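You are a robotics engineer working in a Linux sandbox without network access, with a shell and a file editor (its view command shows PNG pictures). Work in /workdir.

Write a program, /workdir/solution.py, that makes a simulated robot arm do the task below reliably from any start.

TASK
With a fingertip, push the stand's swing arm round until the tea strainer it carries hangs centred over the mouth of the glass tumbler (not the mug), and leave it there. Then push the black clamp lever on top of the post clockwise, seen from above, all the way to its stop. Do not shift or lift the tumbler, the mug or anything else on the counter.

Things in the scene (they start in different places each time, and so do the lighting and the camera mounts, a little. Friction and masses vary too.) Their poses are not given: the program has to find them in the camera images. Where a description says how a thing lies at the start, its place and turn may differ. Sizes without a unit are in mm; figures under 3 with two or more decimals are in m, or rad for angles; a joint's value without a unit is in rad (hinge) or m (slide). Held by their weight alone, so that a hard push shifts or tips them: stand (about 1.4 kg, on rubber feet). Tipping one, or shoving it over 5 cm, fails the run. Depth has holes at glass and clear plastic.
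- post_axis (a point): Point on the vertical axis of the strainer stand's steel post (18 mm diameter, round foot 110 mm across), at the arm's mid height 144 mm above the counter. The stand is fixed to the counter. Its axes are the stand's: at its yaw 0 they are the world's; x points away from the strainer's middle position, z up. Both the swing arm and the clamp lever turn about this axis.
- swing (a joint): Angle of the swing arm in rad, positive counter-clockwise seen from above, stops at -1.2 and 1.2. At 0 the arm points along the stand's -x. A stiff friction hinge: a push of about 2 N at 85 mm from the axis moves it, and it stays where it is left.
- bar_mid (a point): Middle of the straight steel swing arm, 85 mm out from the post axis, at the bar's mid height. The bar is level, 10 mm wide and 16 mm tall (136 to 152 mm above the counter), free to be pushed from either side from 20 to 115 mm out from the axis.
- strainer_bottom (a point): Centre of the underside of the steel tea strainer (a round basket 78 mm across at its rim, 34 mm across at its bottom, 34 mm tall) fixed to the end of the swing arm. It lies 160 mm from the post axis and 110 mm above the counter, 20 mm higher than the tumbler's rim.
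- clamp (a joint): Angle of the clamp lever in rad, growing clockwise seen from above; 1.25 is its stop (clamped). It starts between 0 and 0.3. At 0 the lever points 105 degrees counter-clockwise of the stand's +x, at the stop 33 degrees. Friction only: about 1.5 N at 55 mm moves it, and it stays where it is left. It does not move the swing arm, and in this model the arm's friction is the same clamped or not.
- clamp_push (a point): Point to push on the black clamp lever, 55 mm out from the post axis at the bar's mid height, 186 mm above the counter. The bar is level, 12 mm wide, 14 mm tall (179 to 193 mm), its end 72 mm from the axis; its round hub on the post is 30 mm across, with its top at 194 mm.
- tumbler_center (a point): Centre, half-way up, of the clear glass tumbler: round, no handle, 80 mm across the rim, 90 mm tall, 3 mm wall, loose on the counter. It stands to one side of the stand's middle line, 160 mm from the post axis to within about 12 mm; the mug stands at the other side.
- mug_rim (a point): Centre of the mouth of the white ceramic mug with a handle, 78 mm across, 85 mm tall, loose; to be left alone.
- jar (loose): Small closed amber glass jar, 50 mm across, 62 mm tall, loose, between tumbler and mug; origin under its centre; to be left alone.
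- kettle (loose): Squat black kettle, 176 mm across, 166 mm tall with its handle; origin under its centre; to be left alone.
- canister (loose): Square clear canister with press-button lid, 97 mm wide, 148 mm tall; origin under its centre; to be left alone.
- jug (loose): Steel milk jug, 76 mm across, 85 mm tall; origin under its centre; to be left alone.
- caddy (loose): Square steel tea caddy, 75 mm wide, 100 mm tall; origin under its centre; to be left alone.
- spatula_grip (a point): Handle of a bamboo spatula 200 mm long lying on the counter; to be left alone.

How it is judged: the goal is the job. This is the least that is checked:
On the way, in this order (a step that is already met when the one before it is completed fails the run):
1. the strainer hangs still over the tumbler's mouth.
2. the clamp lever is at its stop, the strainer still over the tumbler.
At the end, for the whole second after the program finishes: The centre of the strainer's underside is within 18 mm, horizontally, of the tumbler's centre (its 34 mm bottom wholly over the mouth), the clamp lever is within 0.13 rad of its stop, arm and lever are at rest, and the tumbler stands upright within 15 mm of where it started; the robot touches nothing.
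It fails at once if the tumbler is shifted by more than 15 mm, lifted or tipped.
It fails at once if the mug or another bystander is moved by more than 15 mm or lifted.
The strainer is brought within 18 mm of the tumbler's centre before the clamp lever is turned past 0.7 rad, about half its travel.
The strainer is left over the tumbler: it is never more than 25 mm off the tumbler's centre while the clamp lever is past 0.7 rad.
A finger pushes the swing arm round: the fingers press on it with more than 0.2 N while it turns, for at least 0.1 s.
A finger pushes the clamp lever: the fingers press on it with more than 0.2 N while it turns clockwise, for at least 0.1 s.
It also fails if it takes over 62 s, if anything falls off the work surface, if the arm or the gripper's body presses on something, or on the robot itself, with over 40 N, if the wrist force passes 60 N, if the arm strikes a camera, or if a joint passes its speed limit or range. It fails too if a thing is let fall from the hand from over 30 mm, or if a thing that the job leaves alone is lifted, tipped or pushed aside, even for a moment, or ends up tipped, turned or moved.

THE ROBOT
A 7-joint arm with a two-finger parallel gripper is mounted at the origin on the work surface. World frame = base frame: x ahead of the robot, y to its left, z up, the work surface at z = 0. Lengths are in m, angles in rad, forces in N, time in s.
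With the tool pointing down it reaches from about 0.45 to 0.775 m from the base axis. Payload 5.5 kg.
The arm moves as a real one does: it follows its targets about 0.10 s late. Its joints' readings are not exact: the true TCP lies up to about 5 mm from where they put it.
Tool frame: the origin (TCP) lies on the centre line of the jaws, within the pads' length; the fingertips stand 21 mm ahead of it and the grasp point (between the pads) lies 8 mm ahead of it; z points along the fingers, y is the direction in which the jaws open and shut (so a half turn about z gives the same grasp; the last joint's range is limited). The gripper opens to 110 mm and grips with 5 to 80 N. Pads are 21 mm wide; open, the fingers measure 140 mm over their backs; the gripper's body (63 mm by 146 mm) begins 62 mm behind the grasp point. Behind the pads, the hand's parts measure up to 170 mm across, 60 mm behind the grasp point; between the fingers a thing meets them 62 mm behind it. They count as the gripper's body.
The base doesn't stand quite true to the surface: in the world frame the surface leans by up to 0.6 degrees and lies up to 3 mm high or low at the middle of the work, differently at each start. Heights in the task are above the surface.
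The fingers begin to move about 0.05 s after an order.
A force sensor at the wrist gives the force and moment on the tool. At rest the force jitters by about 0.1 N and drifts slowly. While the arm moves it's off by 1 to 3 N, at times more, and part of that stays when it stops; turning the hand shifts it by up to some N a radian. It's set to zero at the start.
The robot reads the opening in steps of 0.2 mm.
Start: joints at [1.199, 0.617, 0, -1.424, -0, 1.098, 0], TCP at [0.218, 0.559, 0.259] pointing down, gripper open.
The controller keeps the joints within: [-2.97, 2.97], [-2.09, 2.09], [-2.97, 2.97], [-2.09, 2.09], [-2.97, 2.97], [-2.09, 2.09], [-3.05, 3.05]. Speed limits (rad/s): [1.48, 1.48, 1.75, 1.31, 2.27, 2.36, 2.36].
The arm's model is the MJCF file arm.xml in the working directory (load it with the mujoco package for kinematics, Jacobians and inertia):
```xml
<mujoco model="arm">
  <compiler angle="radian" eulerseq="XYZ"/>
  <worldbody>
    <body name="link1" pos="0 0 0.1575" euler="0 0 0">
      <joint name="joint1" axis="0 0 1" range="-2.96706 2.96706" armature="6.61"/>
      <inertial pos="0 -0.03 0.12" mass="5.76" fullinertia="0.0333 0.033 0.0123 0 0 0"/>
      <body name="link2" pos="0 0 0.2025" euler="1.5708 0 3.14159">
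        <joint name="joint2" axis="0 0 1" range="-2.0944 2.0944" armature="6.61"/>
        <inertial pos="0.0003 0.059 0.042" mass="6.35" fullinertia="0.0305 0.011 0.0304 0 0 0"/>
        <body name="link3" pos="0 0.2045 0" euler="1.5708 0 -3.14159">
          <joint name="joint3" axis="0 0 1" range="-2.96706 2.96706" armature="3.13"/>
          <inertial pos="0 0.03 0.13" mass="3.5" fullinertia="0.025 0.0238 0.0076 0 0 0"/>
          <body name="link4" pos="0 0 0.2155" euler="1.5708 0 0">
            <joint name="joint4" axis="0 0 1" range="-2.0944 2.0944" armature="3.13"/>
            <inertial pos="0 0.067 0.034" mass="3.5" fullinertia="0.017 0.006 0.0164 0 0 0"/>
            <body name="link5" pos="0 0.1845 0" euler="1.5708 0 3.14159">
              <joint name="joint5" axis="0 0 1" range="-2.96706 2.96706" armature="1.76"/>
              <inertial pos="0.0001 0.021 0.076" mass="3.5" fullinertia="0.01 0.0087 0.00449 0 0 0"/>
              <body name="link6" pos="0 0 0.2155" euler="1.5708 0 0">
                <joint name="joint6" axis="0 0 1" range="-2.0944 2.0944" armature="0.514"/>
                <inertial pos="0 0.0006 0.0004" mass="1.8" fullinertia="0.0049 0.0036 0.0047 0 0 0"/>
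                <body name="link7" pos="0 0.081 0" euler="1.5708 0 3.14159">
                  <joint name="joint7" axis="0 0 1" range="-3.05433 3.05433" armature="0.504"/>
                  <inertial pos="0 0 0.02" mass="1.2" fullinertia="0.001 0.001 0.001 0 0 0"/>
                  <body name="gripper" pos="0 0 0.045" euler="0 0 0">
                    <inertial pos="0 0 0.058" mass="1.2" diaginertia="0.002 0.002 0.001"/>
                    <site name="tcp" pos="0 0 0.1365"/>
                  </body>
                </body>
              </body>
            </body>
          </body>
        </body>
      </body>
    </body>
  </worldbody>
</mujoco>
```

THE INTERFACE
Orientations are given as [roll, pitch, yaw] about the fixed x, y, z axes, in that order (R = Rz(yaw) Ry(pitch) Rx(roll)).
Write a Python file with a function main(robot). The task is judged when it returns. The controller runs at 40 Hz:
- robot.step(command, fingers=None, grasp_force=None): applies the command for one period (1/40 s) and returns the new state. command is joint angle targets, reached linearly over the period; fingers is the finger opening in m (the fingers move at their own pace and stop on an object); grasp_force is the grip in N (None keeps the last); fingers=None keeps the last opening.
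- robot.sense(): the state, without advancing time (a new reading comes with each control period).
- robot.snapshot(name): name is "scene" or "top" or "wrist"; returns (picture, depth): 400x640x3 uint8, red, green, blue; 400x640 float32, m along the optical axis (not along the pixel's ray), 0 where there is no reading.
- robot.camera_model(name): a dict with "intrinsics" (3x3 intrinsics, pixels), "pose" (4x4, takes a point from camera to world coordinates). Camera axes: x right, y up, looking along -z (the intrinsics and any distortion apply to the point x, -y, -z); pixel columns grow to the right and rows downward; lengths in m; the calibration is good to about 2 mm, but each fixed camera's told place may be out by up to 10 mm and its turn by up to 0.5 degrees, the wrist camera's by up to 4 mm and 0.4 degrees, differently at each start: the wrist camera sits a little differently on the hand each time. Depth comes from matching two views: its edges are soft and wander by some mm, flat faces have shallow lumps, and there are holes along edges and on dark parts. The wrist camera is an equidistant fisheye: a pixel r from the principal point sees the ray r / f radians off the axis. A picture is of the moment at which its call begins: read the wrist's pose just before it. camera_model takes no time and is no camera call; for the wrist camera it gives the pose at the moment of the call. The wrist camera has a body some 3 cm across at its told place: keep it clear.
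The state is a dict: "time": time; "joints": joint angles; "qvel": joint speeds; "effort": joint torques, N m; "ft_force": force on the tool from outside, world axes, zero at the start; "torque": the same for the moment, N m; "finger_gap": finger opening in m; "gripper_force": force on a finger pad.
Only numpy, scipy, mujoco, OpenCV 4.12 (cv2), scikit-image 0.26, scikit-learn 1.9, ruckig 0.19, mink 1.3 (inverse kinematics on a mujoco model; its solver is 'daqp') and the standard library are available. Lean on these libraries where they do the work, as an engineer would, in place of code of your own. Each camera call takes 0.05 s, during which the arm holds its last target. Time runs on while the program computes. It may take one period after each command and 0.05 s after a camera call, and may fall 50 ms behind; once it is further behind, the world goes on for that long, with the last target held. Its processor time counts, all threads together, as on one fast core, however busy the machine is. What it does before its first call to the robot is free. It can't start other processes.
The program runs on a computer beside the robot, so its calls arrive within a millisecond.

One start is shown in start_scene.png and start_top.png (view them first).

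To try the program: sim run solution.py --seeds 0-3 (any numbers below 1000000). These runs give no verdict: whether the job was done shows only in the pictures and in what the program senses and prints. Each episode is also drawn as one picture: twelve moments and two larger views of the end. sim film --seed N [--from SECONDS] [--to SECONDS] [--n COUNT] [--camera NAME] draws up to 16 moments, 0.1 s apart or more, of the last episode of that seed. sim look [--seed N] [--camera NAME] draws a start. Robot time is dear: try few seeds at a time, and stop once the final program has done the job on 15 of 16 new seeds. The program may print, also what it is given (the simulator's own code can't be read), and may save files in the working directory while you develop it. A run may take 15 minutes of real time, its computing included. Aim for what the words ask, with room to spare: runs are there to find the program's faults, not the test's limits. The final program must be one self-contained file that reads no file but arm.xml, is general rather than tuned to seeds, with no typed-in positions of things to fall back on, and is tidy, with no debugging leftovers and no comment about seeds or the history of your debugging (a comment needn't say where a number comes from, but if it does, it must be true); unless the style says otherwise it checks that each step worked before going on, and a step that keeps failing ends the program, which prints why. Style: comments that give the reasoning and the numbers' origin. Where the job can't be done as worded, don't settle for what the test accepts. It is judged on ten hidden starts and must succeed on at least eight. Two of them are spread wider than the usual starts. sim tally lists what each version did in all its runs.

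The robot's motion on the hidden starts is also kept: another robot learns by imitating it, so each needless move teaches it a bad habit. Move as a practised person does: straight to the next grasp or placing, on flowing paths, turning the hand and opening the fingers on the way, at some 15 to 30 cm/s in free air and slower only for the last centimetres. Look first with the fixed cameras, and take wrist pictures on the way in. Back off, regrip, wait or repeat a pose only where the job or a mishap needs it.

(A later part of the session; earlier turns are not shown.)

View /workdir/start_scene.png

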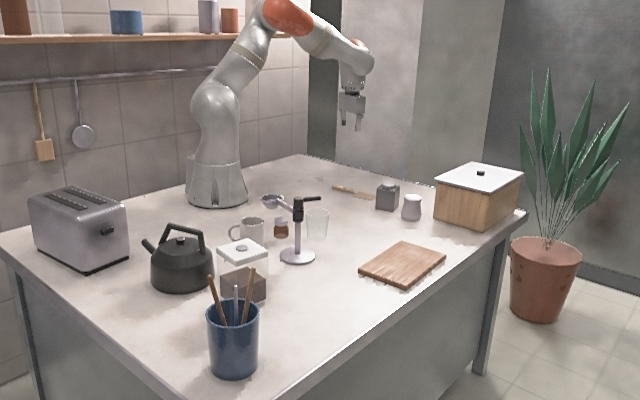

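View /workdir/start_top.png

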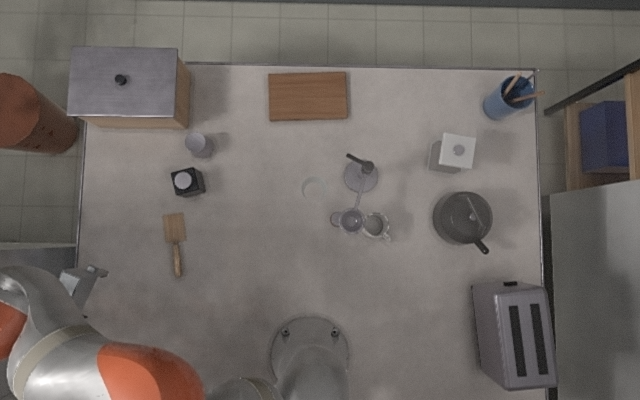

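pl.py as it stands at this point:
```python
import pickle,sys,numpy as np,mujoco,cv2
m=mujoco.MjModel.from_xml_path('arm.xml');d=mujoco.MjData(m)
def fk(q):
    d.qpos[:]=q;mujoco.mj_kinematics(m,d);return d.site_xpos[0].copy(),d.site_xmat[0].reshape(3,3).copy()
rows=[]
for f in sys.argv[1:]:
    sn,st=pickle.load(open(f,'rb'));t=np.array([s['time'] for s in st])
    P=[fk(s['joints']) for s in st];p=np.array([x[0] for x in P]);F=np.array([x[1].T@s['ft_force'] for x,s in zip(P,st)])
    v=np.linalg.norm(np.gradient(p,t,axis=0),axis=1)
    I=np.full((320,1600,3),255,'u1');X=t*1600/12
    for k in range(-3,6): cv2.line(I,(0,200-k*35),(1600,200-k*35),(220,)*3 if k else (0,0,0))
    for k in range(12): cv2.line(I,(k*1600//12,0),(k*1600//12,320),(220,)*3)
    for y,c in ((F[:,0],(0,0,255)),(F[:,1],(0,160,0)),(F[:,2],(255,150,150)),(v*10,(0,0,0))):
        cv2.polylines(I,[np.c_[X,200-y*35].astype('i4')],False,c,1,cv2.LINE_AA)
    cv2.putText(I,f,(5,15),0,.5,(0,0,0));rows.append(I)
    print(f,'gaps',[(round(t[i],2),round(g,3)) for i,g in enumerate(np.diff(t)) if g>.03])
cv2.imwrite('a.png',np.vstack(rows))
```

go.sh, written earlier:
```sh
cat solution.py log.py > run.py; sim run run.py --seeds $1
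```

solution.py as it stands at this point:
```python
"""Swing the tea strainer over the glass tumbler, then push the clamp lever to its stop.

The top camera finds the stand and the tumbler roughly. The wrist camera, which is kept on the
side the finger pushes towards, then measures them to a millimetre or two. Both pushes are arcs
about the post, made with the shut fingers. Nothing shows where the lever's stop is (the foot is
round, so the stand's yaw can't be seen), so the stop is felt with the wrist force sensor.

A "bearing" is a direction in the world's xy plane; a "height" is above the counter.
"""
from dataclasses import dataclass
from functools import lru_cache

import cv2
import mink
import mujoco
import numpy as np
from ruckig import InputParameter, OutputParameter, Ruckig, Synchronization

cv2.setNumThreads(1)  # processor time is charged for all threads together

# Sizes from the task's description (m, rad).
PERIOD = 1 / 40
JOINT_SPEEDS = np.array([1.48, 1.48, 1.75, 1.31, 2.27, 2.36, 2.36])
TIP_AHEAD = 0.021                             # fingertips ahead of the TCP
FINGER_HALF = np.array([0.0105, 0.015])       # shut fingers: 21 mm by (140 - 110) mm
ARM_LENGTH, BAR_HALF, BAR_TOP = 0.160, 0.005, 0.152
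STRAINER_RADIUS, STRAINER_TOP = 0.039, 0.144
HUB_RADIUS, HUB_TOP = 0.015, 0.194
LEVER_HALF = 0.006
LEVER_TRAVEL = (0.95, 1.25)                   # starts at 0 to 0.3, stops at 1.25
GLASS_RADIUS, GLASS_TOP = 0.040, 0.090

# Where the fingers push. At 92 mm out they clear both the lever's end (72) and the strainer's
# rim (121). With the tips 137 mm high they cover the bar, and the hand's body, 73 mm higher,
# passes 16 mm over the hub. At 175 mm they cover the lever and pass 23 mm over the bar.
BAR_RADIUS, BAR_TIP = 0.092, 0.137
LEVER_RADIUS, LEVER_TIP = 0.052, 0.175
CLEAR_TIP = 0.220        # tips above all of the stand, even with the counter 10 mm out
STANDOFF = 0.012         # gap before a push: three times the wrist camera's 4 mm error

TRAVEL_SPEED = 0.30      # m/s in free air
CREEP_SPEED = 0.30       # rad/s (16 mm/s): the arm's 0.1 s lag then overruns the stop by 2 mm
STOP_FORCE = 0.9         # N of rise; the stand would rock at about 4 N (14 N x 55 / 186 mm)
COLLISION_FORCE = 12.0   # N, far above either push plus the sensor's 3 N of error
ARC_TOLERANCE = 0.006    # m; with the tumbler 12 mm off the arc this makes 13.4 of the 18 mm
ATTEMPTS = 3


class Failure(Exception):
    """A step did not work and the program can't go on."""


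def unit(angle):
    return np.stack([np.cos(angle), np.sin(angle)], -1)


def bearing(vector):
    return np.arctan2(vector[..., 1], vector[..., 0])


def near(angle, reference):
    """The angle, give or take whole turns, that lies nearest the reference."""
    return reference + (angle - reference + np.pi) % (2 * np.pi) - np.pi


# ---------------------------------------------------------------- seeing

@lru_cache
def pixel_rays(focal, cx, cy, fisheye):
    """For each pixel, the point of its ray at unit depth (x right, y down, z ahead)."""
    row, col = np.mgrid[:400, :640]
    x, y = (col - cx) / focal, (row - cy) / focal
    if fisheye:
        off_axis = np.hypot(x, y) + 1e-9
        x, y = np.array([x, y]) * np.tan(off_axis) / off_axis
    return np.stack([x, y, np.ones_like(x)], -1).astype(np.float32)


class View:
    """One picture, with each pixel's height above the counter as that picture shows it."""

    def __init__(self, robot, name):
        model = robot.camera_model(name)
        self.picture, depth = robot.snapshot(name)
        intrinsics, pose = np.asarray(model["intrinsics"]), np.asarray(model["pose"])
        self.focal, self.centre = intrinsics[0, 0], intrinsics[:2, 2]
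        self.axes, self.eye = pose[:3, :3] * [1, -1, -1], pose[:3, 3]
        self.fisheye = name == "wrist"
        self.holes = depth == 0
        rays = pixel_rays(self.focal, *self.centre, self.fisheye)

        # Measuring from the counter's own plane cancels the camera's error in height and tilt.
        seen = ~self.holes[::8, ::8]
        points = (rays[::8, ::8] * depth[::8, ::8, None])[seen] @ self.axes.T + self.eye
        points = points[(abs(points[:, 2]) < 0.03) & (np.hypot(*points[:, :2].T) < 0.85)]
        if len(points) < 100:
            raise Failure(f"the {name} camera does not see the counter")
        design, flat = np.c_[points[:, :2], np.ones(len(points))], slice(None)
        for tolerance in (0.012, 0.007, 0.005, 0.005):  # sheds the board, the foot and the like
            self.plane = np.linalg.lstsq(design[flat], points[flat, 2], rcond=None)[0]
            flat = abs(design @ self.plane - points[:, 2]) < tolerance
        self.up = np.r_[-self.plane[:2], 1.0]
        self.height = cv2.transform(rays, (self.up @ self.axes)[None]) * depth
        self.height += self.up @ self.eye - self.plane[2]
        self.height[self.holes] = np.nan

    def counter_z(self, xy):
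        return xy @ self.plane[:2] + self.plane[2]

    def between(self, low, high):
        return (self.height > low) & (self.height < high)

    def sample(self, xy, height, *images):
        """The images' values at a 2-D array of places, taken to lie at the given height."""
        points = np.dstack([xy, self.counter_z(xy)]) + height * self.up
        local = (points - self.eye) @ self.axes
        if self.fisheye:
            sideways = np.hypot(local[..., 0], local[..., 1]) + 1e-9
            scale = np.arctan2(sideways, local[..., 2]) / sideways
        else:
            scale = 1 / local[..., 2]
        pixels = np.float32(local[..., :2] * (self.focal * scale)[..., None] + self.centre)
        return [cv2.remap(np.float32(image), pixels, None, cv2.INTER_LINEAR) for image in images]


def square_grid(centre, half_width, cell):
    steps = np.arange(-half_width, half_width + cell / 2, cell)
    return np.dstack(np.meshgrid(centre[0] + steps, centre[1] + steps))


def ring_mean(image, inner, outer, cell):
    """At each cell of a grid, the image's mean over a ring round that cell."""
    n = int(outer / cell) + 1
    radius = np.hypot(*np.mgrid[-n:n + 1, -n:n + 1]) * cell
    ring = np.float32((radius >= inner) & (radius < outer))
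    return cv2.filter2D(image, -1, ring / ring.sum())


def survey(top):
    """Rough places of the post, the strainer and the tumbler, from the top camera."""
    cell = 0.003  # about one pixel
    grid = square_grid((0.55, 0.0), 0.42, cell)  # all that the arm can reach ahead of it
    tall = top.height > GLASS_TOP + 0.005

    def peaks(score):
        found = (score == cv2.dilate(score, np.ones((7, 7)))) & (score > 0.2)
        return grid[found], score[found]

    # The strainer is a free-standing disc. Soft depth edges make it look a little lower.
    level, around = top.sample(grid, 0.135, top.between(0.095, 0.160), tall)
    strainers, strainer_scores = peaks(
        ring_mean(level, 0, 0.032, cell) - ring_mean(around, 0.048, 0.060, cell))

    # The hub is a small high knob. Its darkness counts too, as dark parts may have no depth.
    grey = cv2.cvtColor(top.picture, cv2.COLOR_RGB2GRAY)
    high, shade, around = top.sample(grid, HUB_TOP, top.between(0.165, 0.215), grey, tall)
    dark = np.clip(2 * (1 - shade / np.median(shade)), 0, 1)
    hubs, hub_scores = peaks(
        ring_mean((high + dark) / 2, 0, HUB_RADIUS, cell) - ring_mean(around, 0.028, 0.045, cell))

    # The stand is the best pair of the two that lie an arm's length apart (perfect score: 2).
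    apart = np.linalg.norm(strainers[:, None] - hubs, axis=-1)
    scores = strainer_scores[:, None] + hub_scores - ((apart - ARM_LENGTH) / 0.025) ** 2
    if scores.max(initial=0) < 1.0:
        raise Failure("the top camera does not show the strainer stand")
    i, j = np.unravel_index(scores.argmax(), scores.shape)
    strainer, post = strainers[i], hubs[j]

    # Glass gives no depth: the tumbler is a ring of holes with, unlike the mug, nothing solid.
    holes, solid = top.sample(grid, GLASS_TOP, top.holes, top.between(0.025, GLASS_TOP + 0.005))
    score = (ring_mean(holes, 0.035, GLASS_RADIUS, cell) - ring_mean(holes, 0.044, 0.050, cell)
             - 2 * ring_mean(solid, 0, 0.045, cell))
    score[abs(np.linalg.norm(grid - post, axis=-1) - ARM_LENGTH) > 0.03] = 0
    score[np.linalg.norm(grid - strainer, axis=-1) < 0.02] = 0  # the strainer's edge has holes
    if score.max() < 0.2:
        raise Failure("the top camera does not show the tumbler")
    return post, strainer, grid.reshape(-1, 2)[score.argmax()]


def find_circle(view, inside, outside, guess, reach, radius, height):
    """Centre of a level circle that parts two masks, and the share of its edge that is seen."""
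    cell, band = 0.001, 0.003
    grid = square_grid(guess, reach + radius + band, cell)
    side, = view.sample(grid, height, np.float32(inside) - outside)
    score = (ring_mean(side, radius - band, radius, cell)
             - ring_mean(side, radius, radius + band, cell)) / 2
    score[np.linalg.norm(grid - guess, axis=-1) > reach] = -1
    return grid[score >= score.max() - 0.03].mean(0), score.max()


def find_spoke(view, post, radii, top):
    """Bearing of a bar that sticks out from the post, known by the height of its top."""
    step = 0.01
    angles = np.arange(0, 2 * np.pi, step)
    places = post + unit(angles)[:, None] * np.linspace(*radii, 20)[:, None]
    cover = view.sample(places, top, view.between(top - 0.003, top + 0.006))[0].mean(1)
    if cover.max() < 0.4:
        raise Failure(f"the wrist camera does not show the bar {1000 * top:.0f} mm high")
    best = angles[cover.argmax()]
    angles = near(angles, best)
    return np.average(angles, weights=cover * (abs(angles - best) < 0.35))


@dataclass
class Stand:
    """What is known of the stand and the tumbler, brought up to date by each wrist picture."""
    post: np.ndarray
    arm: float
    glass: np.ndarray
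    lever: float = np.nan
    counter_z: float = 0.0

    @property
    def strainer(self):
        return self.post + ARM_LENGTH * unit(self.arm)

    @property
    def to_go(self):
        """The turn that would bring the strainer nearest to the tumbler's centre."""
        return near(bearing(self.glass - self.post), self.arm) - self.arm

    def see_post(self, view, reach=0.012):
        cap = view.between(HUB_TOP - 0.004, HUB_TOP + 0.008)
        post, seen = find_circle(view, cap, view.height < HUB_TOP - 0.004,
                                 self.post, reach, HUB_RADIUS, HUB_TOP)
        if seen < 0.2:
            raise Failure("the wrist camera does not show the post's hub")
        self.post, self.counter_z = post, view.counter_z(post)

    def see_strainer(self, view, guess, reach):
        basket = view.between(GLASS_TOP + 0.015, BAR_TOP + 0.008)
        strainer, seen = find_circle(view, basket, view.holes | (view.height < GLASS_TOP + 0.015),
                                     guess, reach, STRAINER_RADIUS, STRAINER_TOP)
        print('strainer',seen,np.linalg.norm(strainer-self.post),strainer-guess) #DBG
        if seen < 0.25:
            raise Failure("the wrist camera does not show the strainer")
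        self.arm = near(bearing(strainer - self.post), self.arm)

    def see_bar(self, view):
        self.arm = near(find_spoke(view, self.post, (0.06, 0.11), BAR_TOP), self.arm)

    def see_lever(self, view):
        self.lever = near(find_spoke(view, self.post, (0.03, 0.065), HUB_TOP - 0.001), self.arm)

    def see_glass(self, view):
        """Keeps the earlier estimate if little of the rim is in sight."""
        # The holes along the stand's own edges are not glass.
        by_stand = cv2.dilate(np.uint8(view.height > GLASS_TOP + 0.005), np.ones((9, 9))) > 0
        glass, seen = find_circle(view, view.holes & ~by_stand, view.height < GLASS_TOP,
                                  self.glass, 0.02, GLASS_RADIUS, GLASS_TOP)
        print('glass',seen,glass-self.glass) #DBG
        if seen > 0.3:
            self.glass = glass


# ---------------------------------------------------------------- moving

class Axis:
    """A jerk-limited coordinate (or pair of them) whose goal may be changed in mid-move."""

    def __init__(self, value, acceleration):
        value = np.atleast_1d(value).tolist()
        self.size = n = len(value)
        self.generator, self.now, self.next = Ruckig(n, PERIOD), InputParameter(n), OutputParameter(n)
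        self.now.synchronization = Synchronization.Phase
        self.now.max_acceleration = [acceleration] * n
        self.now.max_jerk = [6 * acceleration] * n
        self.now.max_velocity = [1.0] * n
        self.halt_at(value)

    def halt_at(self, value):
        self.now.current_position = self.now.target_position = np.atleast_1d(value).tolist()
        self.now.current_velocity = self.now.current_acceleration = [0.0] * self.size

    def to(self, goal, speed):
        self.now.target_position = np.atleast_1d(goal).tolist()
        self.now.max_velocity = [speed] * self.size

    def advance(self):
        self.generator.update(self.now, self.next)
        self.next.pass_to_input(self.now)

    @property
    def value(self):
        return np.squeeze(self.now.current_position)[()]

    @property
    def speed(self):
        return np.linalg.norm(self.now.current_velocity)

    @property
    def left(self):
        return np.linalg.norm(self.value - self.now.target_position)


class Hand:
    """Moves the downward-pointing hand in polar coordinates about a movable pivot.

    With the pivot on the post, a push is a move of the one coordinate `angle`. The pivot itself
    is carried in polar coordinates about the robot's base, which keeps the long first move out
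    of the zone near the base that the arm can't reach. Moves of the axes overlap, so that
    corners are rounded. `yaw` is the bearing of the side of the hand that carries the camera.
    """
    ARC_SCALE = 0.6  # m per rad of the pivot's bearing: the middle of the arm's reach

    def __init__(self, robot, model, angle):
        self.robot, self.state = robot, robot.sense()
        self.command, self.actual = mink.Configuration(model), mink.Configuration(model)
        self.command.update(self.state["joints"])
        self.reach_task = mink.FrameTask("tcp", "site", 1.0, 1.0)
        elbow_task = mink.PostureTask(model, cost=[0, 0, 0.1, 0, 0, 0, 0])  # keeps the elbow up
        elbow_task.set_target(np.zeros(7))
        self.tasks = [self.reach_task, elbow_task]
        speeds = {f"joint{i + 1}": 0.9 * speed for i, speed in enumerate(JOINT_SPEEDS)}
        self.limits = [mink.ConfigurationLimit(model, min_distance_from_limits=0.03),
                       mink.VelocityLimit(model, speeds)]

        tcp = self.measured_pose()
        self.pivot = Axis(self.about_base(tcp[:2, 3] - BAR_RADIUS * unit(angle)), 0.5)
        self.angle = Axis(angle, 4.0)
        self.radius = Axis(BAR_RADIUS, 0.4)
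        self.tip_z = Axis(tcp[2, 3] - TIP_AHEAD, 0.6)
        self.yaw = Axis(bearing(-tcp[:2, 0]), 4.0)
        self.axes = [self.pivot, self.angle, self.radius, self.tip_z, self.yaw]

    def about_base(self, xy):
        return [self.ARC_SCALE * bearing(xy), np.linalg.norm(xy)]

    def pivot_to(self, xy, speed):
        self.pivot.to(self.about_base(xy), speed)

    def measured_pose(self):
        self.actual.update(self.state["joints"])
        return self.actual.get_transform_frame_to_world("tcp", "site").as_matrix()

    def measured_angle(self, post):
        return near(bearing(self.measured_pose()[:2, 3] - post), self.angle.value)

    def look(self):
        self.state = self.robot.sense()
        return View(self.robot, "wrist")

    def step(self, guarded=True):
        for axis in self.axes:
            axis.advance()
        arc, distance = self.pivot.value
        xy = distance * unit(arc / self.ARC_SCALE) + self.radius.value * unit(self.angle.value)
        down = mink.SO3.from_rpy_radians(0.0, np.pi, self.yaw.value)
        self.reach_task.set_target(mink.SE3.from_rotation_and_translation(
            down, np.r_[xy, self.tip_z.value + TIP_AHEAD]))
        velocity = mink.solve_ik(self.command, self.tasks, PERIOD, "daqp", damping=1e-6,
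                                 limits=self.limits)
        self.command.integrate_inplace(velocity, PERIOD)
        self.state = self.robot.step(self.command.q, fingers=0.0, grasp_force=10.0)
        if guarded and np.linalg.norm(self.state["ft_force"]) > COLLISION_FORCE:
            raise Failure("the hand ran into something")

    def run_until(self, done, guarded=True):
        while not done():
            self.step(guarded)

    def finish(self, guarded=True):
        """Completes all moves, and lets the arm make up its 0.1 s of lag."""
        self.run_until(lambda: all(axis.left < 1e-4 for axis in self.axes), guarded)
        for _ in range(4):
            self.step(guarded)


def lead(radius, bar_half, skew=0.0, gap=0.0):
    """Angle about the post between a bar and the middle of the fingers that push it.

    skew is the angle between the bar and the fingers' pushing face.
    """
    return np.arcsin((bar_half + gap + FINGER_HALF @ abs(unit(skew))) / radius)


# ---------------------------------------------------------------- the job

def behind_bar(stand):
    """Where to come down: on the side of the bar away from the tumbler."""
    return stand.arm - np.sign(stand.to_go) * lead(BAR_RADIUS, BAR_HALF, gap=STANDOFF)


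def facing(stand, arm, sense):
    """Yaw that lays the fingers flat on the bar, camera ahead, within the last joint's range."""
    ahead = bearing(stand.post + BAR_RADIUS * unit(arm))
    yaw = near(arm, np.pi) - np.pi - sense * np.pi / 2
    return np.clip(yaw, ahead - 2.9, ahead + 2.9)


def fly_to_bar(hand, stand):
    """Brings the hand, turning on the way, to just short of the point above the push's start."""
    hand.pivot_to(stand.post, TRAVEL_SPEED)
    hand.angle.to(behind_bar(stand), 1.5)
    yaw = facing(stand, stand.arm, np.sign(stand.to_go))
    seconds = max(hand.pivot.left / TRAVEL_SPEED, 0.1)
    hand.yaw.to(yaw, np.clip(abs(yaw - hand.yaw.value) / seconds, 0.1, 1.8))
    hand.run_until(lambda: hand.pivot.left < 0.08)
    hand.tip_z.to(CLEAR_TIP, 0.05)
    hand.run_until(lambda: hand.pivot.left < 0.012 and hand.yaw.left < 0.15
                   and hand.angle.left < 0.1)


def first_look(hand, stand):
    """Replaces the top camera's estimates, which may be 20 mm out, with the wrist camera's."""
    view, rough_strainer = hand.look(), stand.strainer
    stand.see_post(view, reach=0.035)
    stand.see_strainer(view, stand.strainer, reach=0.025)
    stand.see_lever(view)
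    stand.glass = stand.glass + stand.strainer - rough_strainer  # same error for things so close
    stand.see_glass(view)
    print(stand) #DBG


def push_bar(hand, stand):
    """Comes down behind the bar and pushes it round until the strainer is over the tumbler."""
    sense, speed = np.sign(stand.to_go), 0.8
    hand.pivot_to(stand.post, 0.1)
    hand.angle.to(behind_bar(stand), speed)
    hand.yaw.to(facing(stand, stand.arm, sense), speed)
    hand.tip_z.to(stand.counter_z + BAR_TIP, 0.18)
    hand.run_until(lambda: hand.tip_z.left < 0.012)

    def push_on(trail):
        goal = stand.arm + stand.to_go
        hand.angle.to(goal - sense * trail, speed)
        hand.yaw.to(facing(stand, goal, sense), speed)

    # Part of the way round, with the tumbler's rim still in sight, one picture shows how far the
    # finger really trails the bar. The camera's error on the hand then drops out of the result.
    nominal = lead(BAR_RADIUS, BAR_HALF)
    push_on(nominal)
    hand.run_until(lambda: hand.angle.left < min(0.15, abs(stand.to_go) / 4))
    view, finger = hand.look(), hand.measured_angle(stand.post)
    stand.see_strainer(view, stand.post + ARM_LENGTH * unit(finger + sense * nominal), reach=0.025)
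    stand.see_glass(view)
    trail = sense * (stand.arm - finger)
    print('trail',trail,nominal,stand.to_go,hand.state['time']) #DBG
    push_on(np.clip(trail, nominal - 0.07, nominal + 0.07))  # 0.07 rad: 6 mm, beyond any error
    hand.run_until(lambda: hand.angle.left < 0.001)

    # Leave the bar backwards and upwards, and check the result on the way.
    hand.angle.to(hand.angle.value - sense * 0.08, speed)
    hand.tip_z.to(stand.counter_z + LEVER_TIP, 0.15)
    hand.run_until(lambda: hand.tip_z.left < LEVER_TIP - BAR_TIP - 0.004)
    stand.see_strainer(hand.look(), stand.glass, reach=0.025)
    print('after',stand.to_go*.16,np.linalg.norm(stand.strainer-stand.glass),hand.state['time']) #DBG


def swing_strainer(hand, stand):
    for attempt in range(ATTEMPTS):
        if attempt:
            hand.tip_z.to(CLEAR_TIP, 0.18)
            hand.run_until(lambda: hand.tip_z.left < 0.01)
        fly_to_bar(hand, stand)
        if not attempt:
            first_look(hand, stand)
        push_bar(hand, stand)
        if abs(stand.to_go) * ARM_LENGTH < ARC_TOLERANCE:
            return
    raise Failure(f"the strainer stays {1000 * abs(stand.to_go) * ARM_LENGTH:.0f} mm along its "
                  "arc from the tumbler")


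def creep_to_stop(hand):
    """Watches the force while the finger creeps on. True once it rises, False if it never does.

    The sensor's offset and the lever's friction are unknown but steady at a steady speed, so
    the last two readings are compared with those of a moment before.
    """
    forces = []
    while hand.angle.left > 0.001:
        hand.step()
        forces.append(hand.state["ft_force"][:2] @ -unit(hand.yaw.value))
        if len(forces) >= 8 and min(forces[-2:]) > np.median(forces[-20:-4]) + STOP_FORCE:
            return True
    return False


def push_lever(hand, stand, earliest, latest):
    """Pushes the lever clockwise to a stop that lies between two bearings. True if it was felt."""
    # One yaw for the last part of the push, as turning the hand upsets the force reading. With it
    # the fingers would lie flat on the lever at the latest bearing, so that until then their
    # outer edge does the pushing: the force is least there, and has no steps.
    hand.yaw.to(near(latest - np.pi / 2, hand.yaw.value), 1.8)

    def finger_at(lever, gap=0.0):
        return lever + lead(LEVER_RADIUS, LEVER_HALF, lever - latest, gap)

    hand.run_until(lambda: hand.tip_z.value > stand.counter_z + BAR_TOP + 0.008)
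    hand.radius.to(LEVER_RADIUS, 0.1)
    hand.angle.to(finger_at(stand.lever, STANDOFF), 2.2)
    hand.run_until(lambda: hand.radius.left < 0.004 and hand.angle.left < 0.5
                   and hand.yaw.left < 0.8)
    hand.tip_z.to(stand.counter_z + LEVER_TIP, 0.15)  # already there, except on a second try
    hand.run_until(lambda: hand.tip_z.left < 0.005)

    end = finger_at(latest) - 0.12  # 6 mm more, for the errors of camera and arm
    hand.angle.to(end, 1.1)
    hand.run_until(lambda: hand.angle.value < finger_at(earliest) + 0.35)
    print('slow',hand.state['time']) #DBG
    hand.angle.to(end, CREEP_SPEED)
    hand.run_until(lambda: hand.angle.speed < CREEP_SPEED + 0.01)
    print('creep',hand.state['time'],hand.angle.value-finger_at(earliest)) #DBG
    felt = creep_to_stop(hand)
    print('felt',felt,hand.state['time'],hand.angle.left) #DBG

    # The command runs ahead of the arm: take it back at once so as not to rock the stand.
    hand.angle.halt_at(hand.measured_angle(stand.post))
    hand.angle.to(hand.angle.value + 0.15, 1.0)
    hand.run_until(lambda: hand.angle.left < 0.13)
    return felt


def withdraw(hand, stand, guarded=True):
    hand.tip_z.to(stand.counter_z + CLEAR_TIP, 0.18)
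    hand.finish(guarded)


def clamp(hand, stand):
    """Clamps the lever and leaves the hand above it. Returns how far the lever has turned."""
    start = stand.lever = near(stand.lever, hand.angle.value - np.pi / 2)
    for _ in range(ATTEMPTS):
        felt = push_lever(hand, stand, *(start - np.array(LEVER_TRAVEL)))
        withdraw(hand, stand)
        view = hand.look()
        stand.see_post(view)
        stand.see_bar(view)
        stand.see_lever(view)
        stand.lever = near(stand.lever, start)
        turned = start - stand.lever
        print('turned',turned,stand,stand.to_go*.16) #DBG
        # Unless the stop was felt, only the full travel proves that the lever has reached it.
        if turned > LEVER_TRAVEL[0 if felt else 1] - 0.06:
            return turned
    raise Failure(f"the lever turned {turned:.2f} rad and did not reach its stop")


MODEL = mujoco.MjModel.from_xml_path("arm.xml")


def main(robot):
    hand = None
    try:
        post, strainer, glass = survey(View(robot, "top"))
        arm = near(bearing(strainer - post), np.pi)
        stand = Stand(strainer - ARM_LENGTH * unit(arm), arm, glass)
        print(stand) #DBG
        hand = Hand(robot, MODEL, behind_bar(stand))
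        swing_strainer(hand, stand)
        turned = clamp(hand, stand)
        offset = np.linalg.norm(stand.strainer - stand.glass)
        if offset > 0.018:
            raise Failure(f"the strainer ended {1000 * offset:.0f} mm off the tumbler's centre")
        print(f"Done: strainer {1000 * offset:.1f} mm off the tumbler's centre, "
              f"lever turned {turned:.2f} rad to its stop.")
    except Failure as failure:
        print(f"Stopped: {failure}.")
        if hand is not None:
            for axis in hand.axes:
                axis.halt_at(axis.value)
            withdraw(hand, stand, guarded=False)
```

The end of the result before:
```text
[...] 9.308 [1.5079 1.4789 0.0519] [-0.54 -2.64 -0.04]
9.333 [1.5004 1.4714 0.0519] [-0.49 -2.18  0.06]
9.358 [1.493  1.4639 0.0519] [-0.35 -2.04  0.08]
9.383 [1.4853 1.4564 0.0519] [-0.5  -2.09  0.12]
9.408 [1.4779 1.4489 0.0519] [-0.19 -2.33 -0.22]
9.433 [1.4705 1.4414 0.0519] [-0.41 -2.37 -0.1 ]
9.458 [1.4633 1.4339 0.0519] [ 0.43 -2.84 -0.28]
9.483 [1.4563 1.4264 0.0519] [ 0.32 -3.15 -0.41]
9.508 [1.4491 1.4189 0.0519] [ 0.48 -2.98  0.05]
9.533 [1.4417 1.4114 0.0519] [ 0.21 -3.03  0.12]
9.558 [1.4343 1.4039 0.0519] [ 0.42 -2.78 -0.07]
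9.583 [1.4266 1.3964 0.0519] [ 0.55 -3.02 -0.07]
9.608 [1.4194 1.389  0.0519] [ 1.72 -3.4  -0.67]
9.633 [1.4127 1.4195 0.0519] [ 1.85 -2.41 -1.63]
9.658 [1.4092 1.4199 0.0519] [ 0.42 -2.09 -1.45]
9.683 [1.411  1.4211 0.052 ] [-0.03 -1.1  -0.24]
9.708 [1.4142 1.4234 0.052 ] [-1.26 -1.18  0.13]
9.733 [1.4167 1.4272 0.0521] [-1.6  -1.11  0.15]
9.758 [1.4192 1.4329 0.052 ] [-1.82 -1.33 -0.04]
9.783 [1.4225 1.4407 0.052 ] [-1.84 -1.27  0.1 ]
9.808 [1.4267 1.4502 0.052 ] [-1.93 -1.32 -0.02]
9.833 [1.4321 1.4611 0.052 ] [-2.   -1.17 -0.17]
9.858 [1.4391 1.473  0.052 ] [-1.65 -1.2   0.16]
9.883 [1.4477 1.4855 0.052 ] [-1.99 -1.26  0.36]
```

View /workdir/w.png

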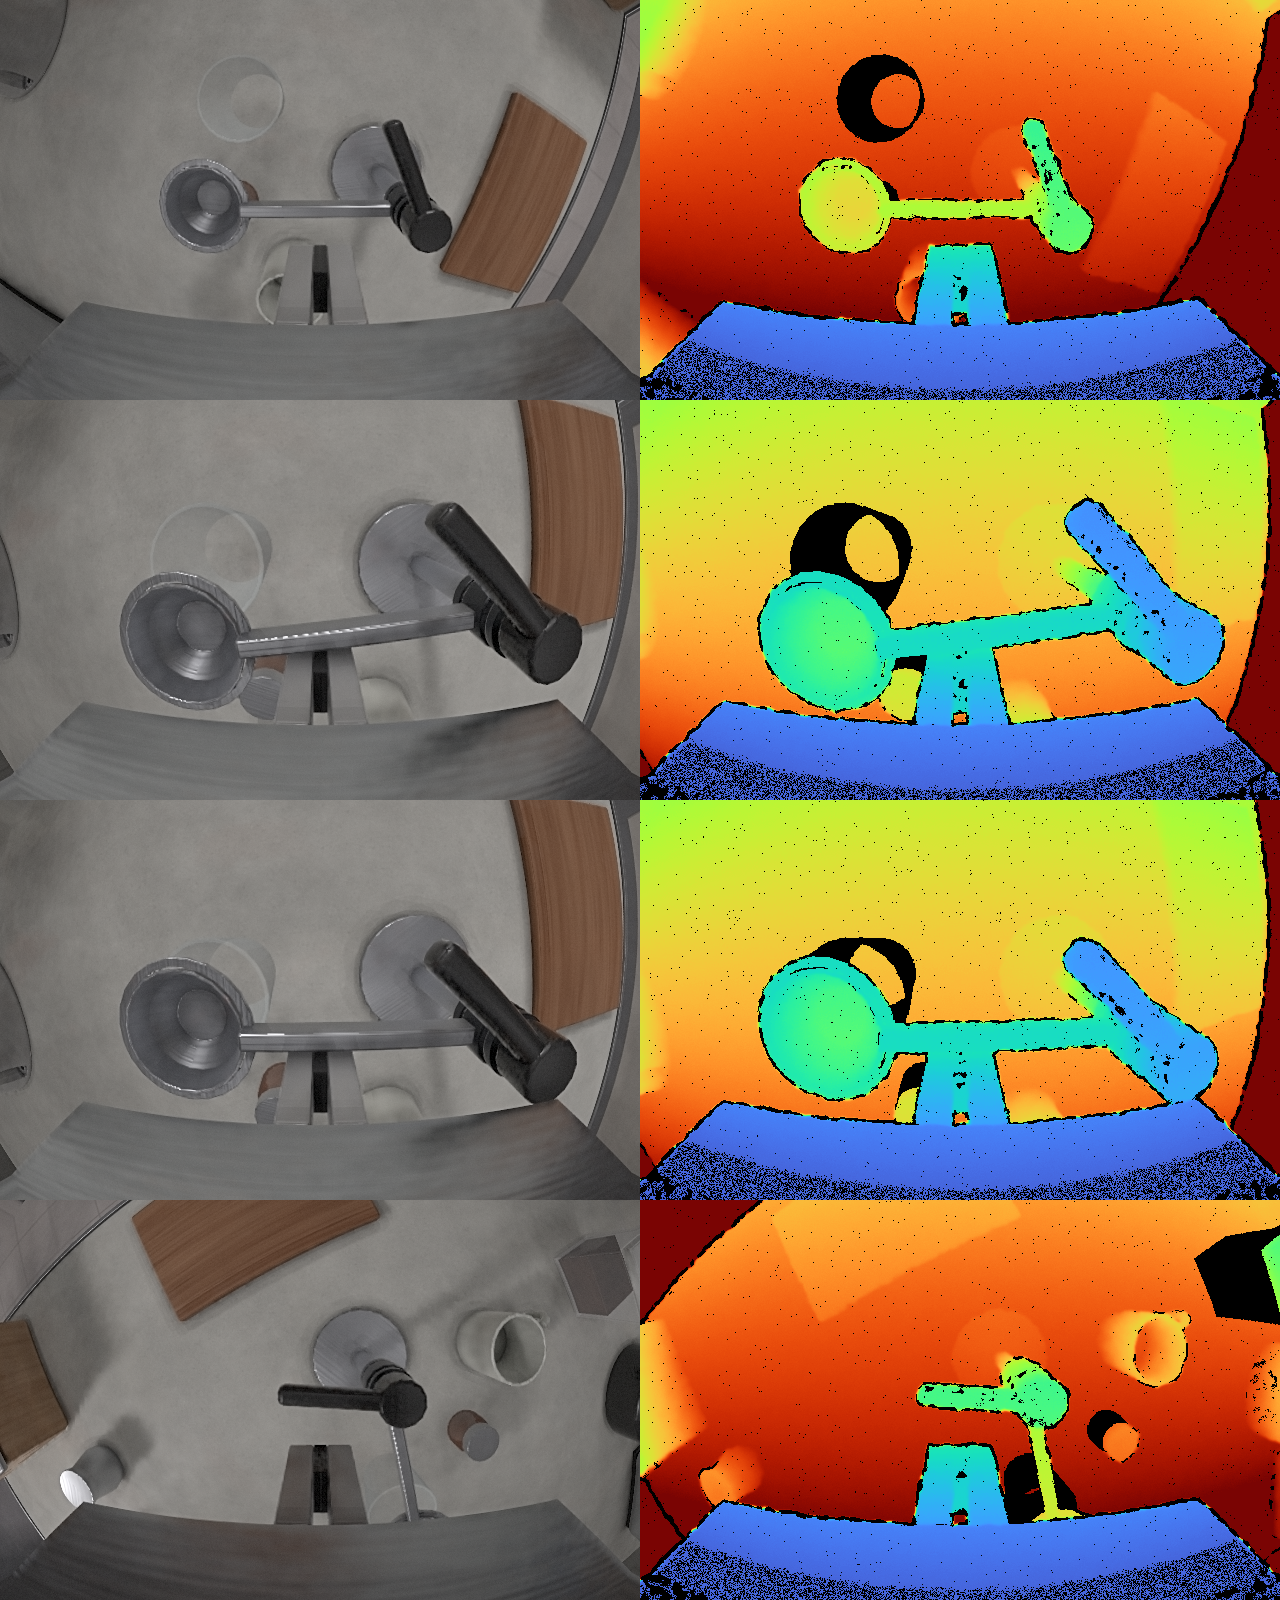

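```bash
cd /workdir; python - <<'E'
s=open('solution.py').read()
def rep(a,b):
    global s
    assert s.count(a)==1,a
    s=s.replace(a,b)
def between(a,b,new):
    global s
    i=s.index(a);j=s.index(b,i);s=s[:i]+new+s[j:]
rep("from ruckig import Input","from ruckig import ControlInterface, Input")
rep("LEVER_RADIUS, LEVER_TIP = 0.052, 0.175","LEVER_RADIUS, LEVER_TIP = 0.060, 0.175")
rep("# passes 16 mm over the hub. At 175 mm they cover the lever and pass 23 mm over the bar.\n",
"# passes 16 mm over the hub. At 175 mm they cover the lever and pass 23 mm over the bar; their\n# outer edge meets it 12 mm from its end, which leaves their inner edge 15 mm from the hub.\n")
rep("(16 mm/s)","(18 mm/s)")
between("    def halt_at(","    def advance(",'''    def halt_at(self, value):
        self.now.current_position = np.atleast_1d(value).tolist()
        self.now.current_velocity = self.now.current_acceleration = [0.0] * self.size
        self.to(value, 1.0)

    def to(self, goal, speed):
        self.now.control_interface = ControlInterface.Position
        self.now.target_position = np.atleast_1d(goal).tolist()
        self.now.target_velocity = [0.0] * self.size
        self.now.max_velocity = [speed] * self.size

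    def glide(self, velocity):
        """Changes smoothly to a steady velocity, and keeps it until told otherwise."""
        self.now.control_interface = ControlInterface.Velocity
        self.now.target_velocity = [velocity]

''')
rep("        self.now.max_velocity = [1.0] * n\n","")
rep("        self.generator, self.now, self.next = Ruckig(n, PERIOD), InputParameter(n), OutputParameter(n)\n",
"        self.generator = Ruckig(n, PERIOD)\n        self.now, self.next = InputParameter(n), OutputParameter(n)\n")
rep('''carries the camera.
''','''carries the camera,
    and `edge` is the point of the fingers that follows the path (ahead and left of the TCP).
''')
rep('''        self.axes = [self.pivot, self.angle, self.radius, self.tip_z, self.yaw]
''','''        self.edge = Axis([0.0, 0.0], 0.2)
        self.axes = [self.pivot, self.angle, self.radius, self.tip_z, self.yaw, self.edge]
''')
between("    def measured_angle","    def look",'''    def edge_offset(self):
        return self.edge.value @ unit(self.yaw.value + np.array([0, np.pi / 2]))

    def measured_angle(self, post):
        point = self.measured_pose()[:2, 3] + self.edge_offset()
        return near(bearing(point - post), self.angle.value)

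''')
rep("        down = mink","        xy -= self.edge_offset()\n        down = mink")
between("def lead(","def fly_to_bar",'''# ---------------------------------------------------------------- the job

def bar_trail(gap=0.0):
    """Angle about the post by which the TCP trails the bar when the fingers are gap from it."""
    return np.arcsin((BAR_HALF + FINGER_HALF[0] + gap) / BAR_RADIUS)


def behind_bar(stand):
    """Where to come down: on the side of the bar away from the tumbler."""
    return stand.arm - np.sign(stand.to_go) * bar_trail(STANDOFF)


def facing(stand, angle, sense):
    """The yaw, for fingers at this angle, that lays them flat on the bar with the camera ahead."""
    yaw = near(angle + sense * (bar_trail() + np.pi / 2), 0.0)
    # The last joint (range 3.05) makes up the difference from the first joint's bearing.
    first_joint = bearing(stand.post + BAR_RADIUS * unit(angle))
    return np.clip(yaw, first_joint - 2.9, first_joint + 2.9)


''')
rep("near(angle + sense * (bar_trail() + np.pi / 2), 0.0)","near(angle, np.pi) + sense * (bar_trail() - np.pi / 2) - np.pi")
rep("yaw = facing(stand, stand.arm, np.sign(stand.to_go))","yaw = facing(stand, behind_bar(stand), np.sign(stand.to_go))")
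between("    hand.pivot_to(stand.post, 0.1)","    hand.run_until(lambda: hand.angle.left < min",'''
    def turn_to(angle):
        hand.angle.to(angle, speed)
        hand.yaw.to(facing(stand, angle, sense), speed)

    def push_on(trail):
        turn_to(stand.arm + stand.to_go - sense * trail)

    hand.pivot_to(stand.post, 0.1)
    turn_to(behind_bar(stand))
    hand.tip_z.to(stand.counter_z + BAR_TIP, 0.18)
    hand.run_until(lambda: hand.tip_z.left < 0.012)  # down before the standoff is used up

    # Part of the way round, with the tumbler's rim still in sight, one picture shows how far the
    # finger really trails the bar. The camera's error on the hand then drops out of the result.
    nominal = bar_trail()
    push_on(nominal)
''')
between("def creep_to_stop","    # The command runs ahead",'''def creep_to_stop(hand, end):
    """Creeps on clockwise. True once the force rises, False if the angle `end` comes first.

    The sensor's offset and the lever's friction are unknown but steady at a steady speed, so
    the last two readings are compared with those of the half second before.
    """
    hand.angle.glide(-CREEP_SPEED)
    hand.run_until(lambda: hand.angle.speed < CREEP_SPEED + 0.01)
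    print('creep',hand.state['time'],hand.angle.value-end-.42) #DBG
    forces = []
    while hand.angle.value > end:
        hand.step()
        forces.append(hand.state["ft_force"][:2])
        if len(forces) >= 8:
            rise = np.array(forces[-2:]) - np.median(forces[-20:-4], axis=0)
            if min(rise @ unit(hand.angle.value + np.pi / 2)) > STOP_FORCE:
                return True
    return False


def push_lever(hand, stand, earliest, latest):
    """Pushes the lever clockwise to a stop that lies between two bearings. True if it was felt."""
    # Turning the hand upsets the force reading, so it takes its last yaw early: one a little past
    # lying flat on the lever at the stop. The fingers' outer edge then does all the pushing, and
    # as that edge follows a circle about the post, it doesn't drag along the lever.
    hand.yaw.to(near(latest - 0.2 - np.pi / 2, hand.yaw.value), 1.8)

    def edge_at(lever, gap=0.0):
        return lever + np.arcsin((LEVER_HALF + gap) / LEVER_RADIUS)

    hand.run_until(lambda: hand.tip_z.value > stand.counter_z + BAR_TOP + 0.008)
    hand.edge.to(FINGER_HALF, 0.05)
    hand.radius.to(LEVER_RADIUS, 0.1)
    hand.angle.to(edge_at(stand.lever, STANDOFF), 2.0)
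    hand.run_until(lambda: hand.radius.left < 0.004 and hand.angle.left < 0.25
                   and hand.yaw.left < 0.9)
    hand.tip_z.to(stand.counter_z + LEVER_TIP, 0.15)  # already there, except on a second try
    hand.run_until(lambda: hand.tip_z.left < 0.005)

    # Slowing down takes 0.25 rad; the rest of the 0.45 lets the force settle before the stop can
    # come, even with the camera's error. The 0.12 rad (7 mm) at the far end is for that error too.
    hand.angle.glide(-1.1)
    hand.run_until(lambda: hand.angle.value < edge_at(earliest) + 0.45)
    felt = creep_to_stop(hand, edge_at(latest) - 0.12)
    print('felt',felt,hand.state['time'],hand.angle.value-edge_at(latest)) #DBG

''')
open('solution.py','w').write(s)
E
grep -n "near(angle, np.pi)" solution.py; python -c "
from solution import *
print(near(np.pi,np.pi)+1*(0-np.pi/2)-np.pi)"; mv r/* old; sh go.sh 2-5 | grep -v '^ *Stand'; python pl.py r/*
```

View /workdir/a.png

```text
399:    yaw = near(angle, np.pi) + sense * (bar_trail() - np.pi / 2) - np.pi
-1.5707963267948966
seed 2: ran (11.62 s, 0.17 s of it while the program computed)
  peaks (forces smoothed over 0.04 s; joint_speed as a share of its limit): {'wrist_N': 3.08, 'joint_speed': 0.47}
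  printed:
    strainer 0.6009791 0.15699973755171948 [0.0025 0.002 ]
    glass 0.5624168 [0.0055 0.004 ]
    strainer 0.6017128 0.15760318009316654 [-0.0005  0.0045]
    glass 0.49768758 [-0.00133333 -0.00133333]
    trail 0.14509534607159047 0.16928565749459393 0.2273522982195768 4.0667
    strainer 0.63780105 0.15896189453370535 [-0.0015 -0.0005]
    after 0.0008480290128807155 0.002522854839648172 4.6417
    creep 7.1917 0.17446222129046435
    felt False 9.1917 -0.12555629722805262
    turned 1.2260639456063718 Stand(post=array([0.61828933, 0.08409644]), arm=np.float64(3.938049421415661), glass=array([ 0.51231375, -0.03576201]), lever=np.float64(0.6982524547360995), counter_z=np.float64(0.005307246253410704)) 0.008054068971277388
    Done: strainer 8.1 mm off the tumbler's centre, lever turned 1.23 rad to its stop.
    r/219826_5112.pkl
seed 3: ran (11.74 s, 0.29 s of it while the program computed)
  peaks (forces smoothed over 0.04 s; joint_speed as a share of its limit): {'wrist_N': 4.16, 'joint_speed': 0.55}
  printed:
    strainer 0.65474606 0.15917752261557797 [0.0015 0.005 ]
    glass 0.5163486 [ 0.001 -0.002]
    strainer 0.7476734 0.15901409201092073 [ 0.0015 -0.0015]
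    glass 0.44323552 [-1.00000000e-03  5.55111512e-17]
    trail 0.18106139464228121 0.16928565749459393 0.20245857250404864 4.8417
    strainer 0.7555373 0.15929216946943578 [0.005 0.001]
    after -0.0015770286180260484 0.0044334503266896825 5.5417
    creep 8.1917 0.1709449423296167
    felt True 9.3167 0.13342642381109848
    turned 1.0752378095007415 Stand(post=array([ 0.5816541, -0.0821946]), arm=np.float64(3.6494536358042415), glass=array([ 0.43593669, -0.16087757]), lever=np.float64(0.3225640727356964), counter_z=np.float64(0.002790592368652137)) -0.0020402031625197025
    Done: strainer 6.0 mm off the tumbler's centre, lever turned 1.08 rad to its stop.
    r/219823_5110.pkl
seed 4: ran (12.24 s, 0.17 s of it while the program computed)
  peaks (forces smoothed over 0.04 s; joint_speed as a share of its limit): {'wrist_N': 3.2, 'joint_speed': 0.42}
  printed:
    strainer 0.5770866 0.1570843463982959 [ 0.00033333 -0.00733333]
    glass 0.67552793 [0.006 0.001]
    strainer 0.66604054 0.1571713856255828 [ 0.00266667 -0.00366667]
    glass 0.44325832 [5.55111512e-17 5.00000000e-04]
    trail 0.19162971025608666 0.16928565749459393 0.1431091695132185 4.5417
    strainer 0.6514471 0.15744991592778676 [-0.0025 -0.0025]
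    after -0.002247959530397452 0.005764245064028819 5.2417
    creep 7.8167 0.17365990441168305
    felt False 9.8167 -0.1263586141068354
    turned 1.2938976917650784 Stand(post=array([ 0.60925428, -0.1052996 ]), arm=np.float64(3.184967967826929), glass=array([ 0.45283622, -0.11585641]), lever=np.float64(-0.09793984802693245), counter_z=np.float64(0.004067395404214945)) 0.0038421553093974125
    Done: strainer 5.0 mm off the tumbler's centre, lever turned 1.29 rad to its stop.
    r/219823_5114.pkl
seed 5: ran (12.35 s, 0.23 s of it while the program computed)
  peaks (forces smoothed over 0.04 s; joint_speed as a share of its limit): {'wrist_N': 2.77, 'joint_speed': 0.46}
  printed:
    strainer 0.7008883 0.15937340127454164 [-0.0025  0.005 ]
    glass 0.70037323 [ 0.003 -0.004]
    strainer 0.7218858 0.15836820367328225 [ 0.0045 -0.0015]
    glass 0.4423765 [0.00133333 0.00066667]
    trail 0.19726650167506143 0.16928565749459393 0.15901076464734487 4.35
    strainer 0.75970066 0.158630820379281 [ 0.    -0.004]
    after -0.0019339501432538953 0.0052488549074649424 5.05
    creep 7.675 0.17106320011142523
    felt False 9.65 -0.12145531840709223
    turned 1.2387508983420794 Stand(post=array([0.59798487, 0.01546267]), arm=np.float64(4.035676535261209), glass=array([ 0.51496863, -0.11699874]), lever=np.float64(0.8183635248643384), counter_z=np.float64(-0.00017672873765315852)) 0.018700334576474235
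    Stopped: the strainer ended 19 mm off the tumbler's centre.
    r/219823_5115.pkl
seed 2 drawn, picture: /workdir/pics/film_14_2.png
seed 3 drawn, picture: /workdir/pics/film_14_3.png
seed 4 drawn, picture: /workdir/pics/film_14_4.png
seed 5 drawn, picture: /workdir/pics/film_14_5.png
4 run
r/219823_5110.pkl gaps [(np.float64(3.1), np.float64(0.167)), (np.float64(4.84), np.float64(0.075)), (np.float64(5.54), np.float64(0.075))]
r/219823_5114.pkl gaps [(np.float64(3.12), np.float64(0.075)), (np.float64(4.54), np.float64(0.075)), (np.float64(5.24), np.float64(0.075))]
r/219823_5115.pkl gaps [(np.float64(2.85), np.float64(0.075)), (np.float64(4.35), np.float64(0.075)), (np.float64(5.05), np.float64(0.075)), (np.float64(10.62), np.float64(0.075))]
r/219826_5112.pkl gaps [(np.float64(2.54), np.float64(0.075)), (np.float64(4.07), np.float64(0.075)), (np.float64(4.64), np.float64(0.075))]
```

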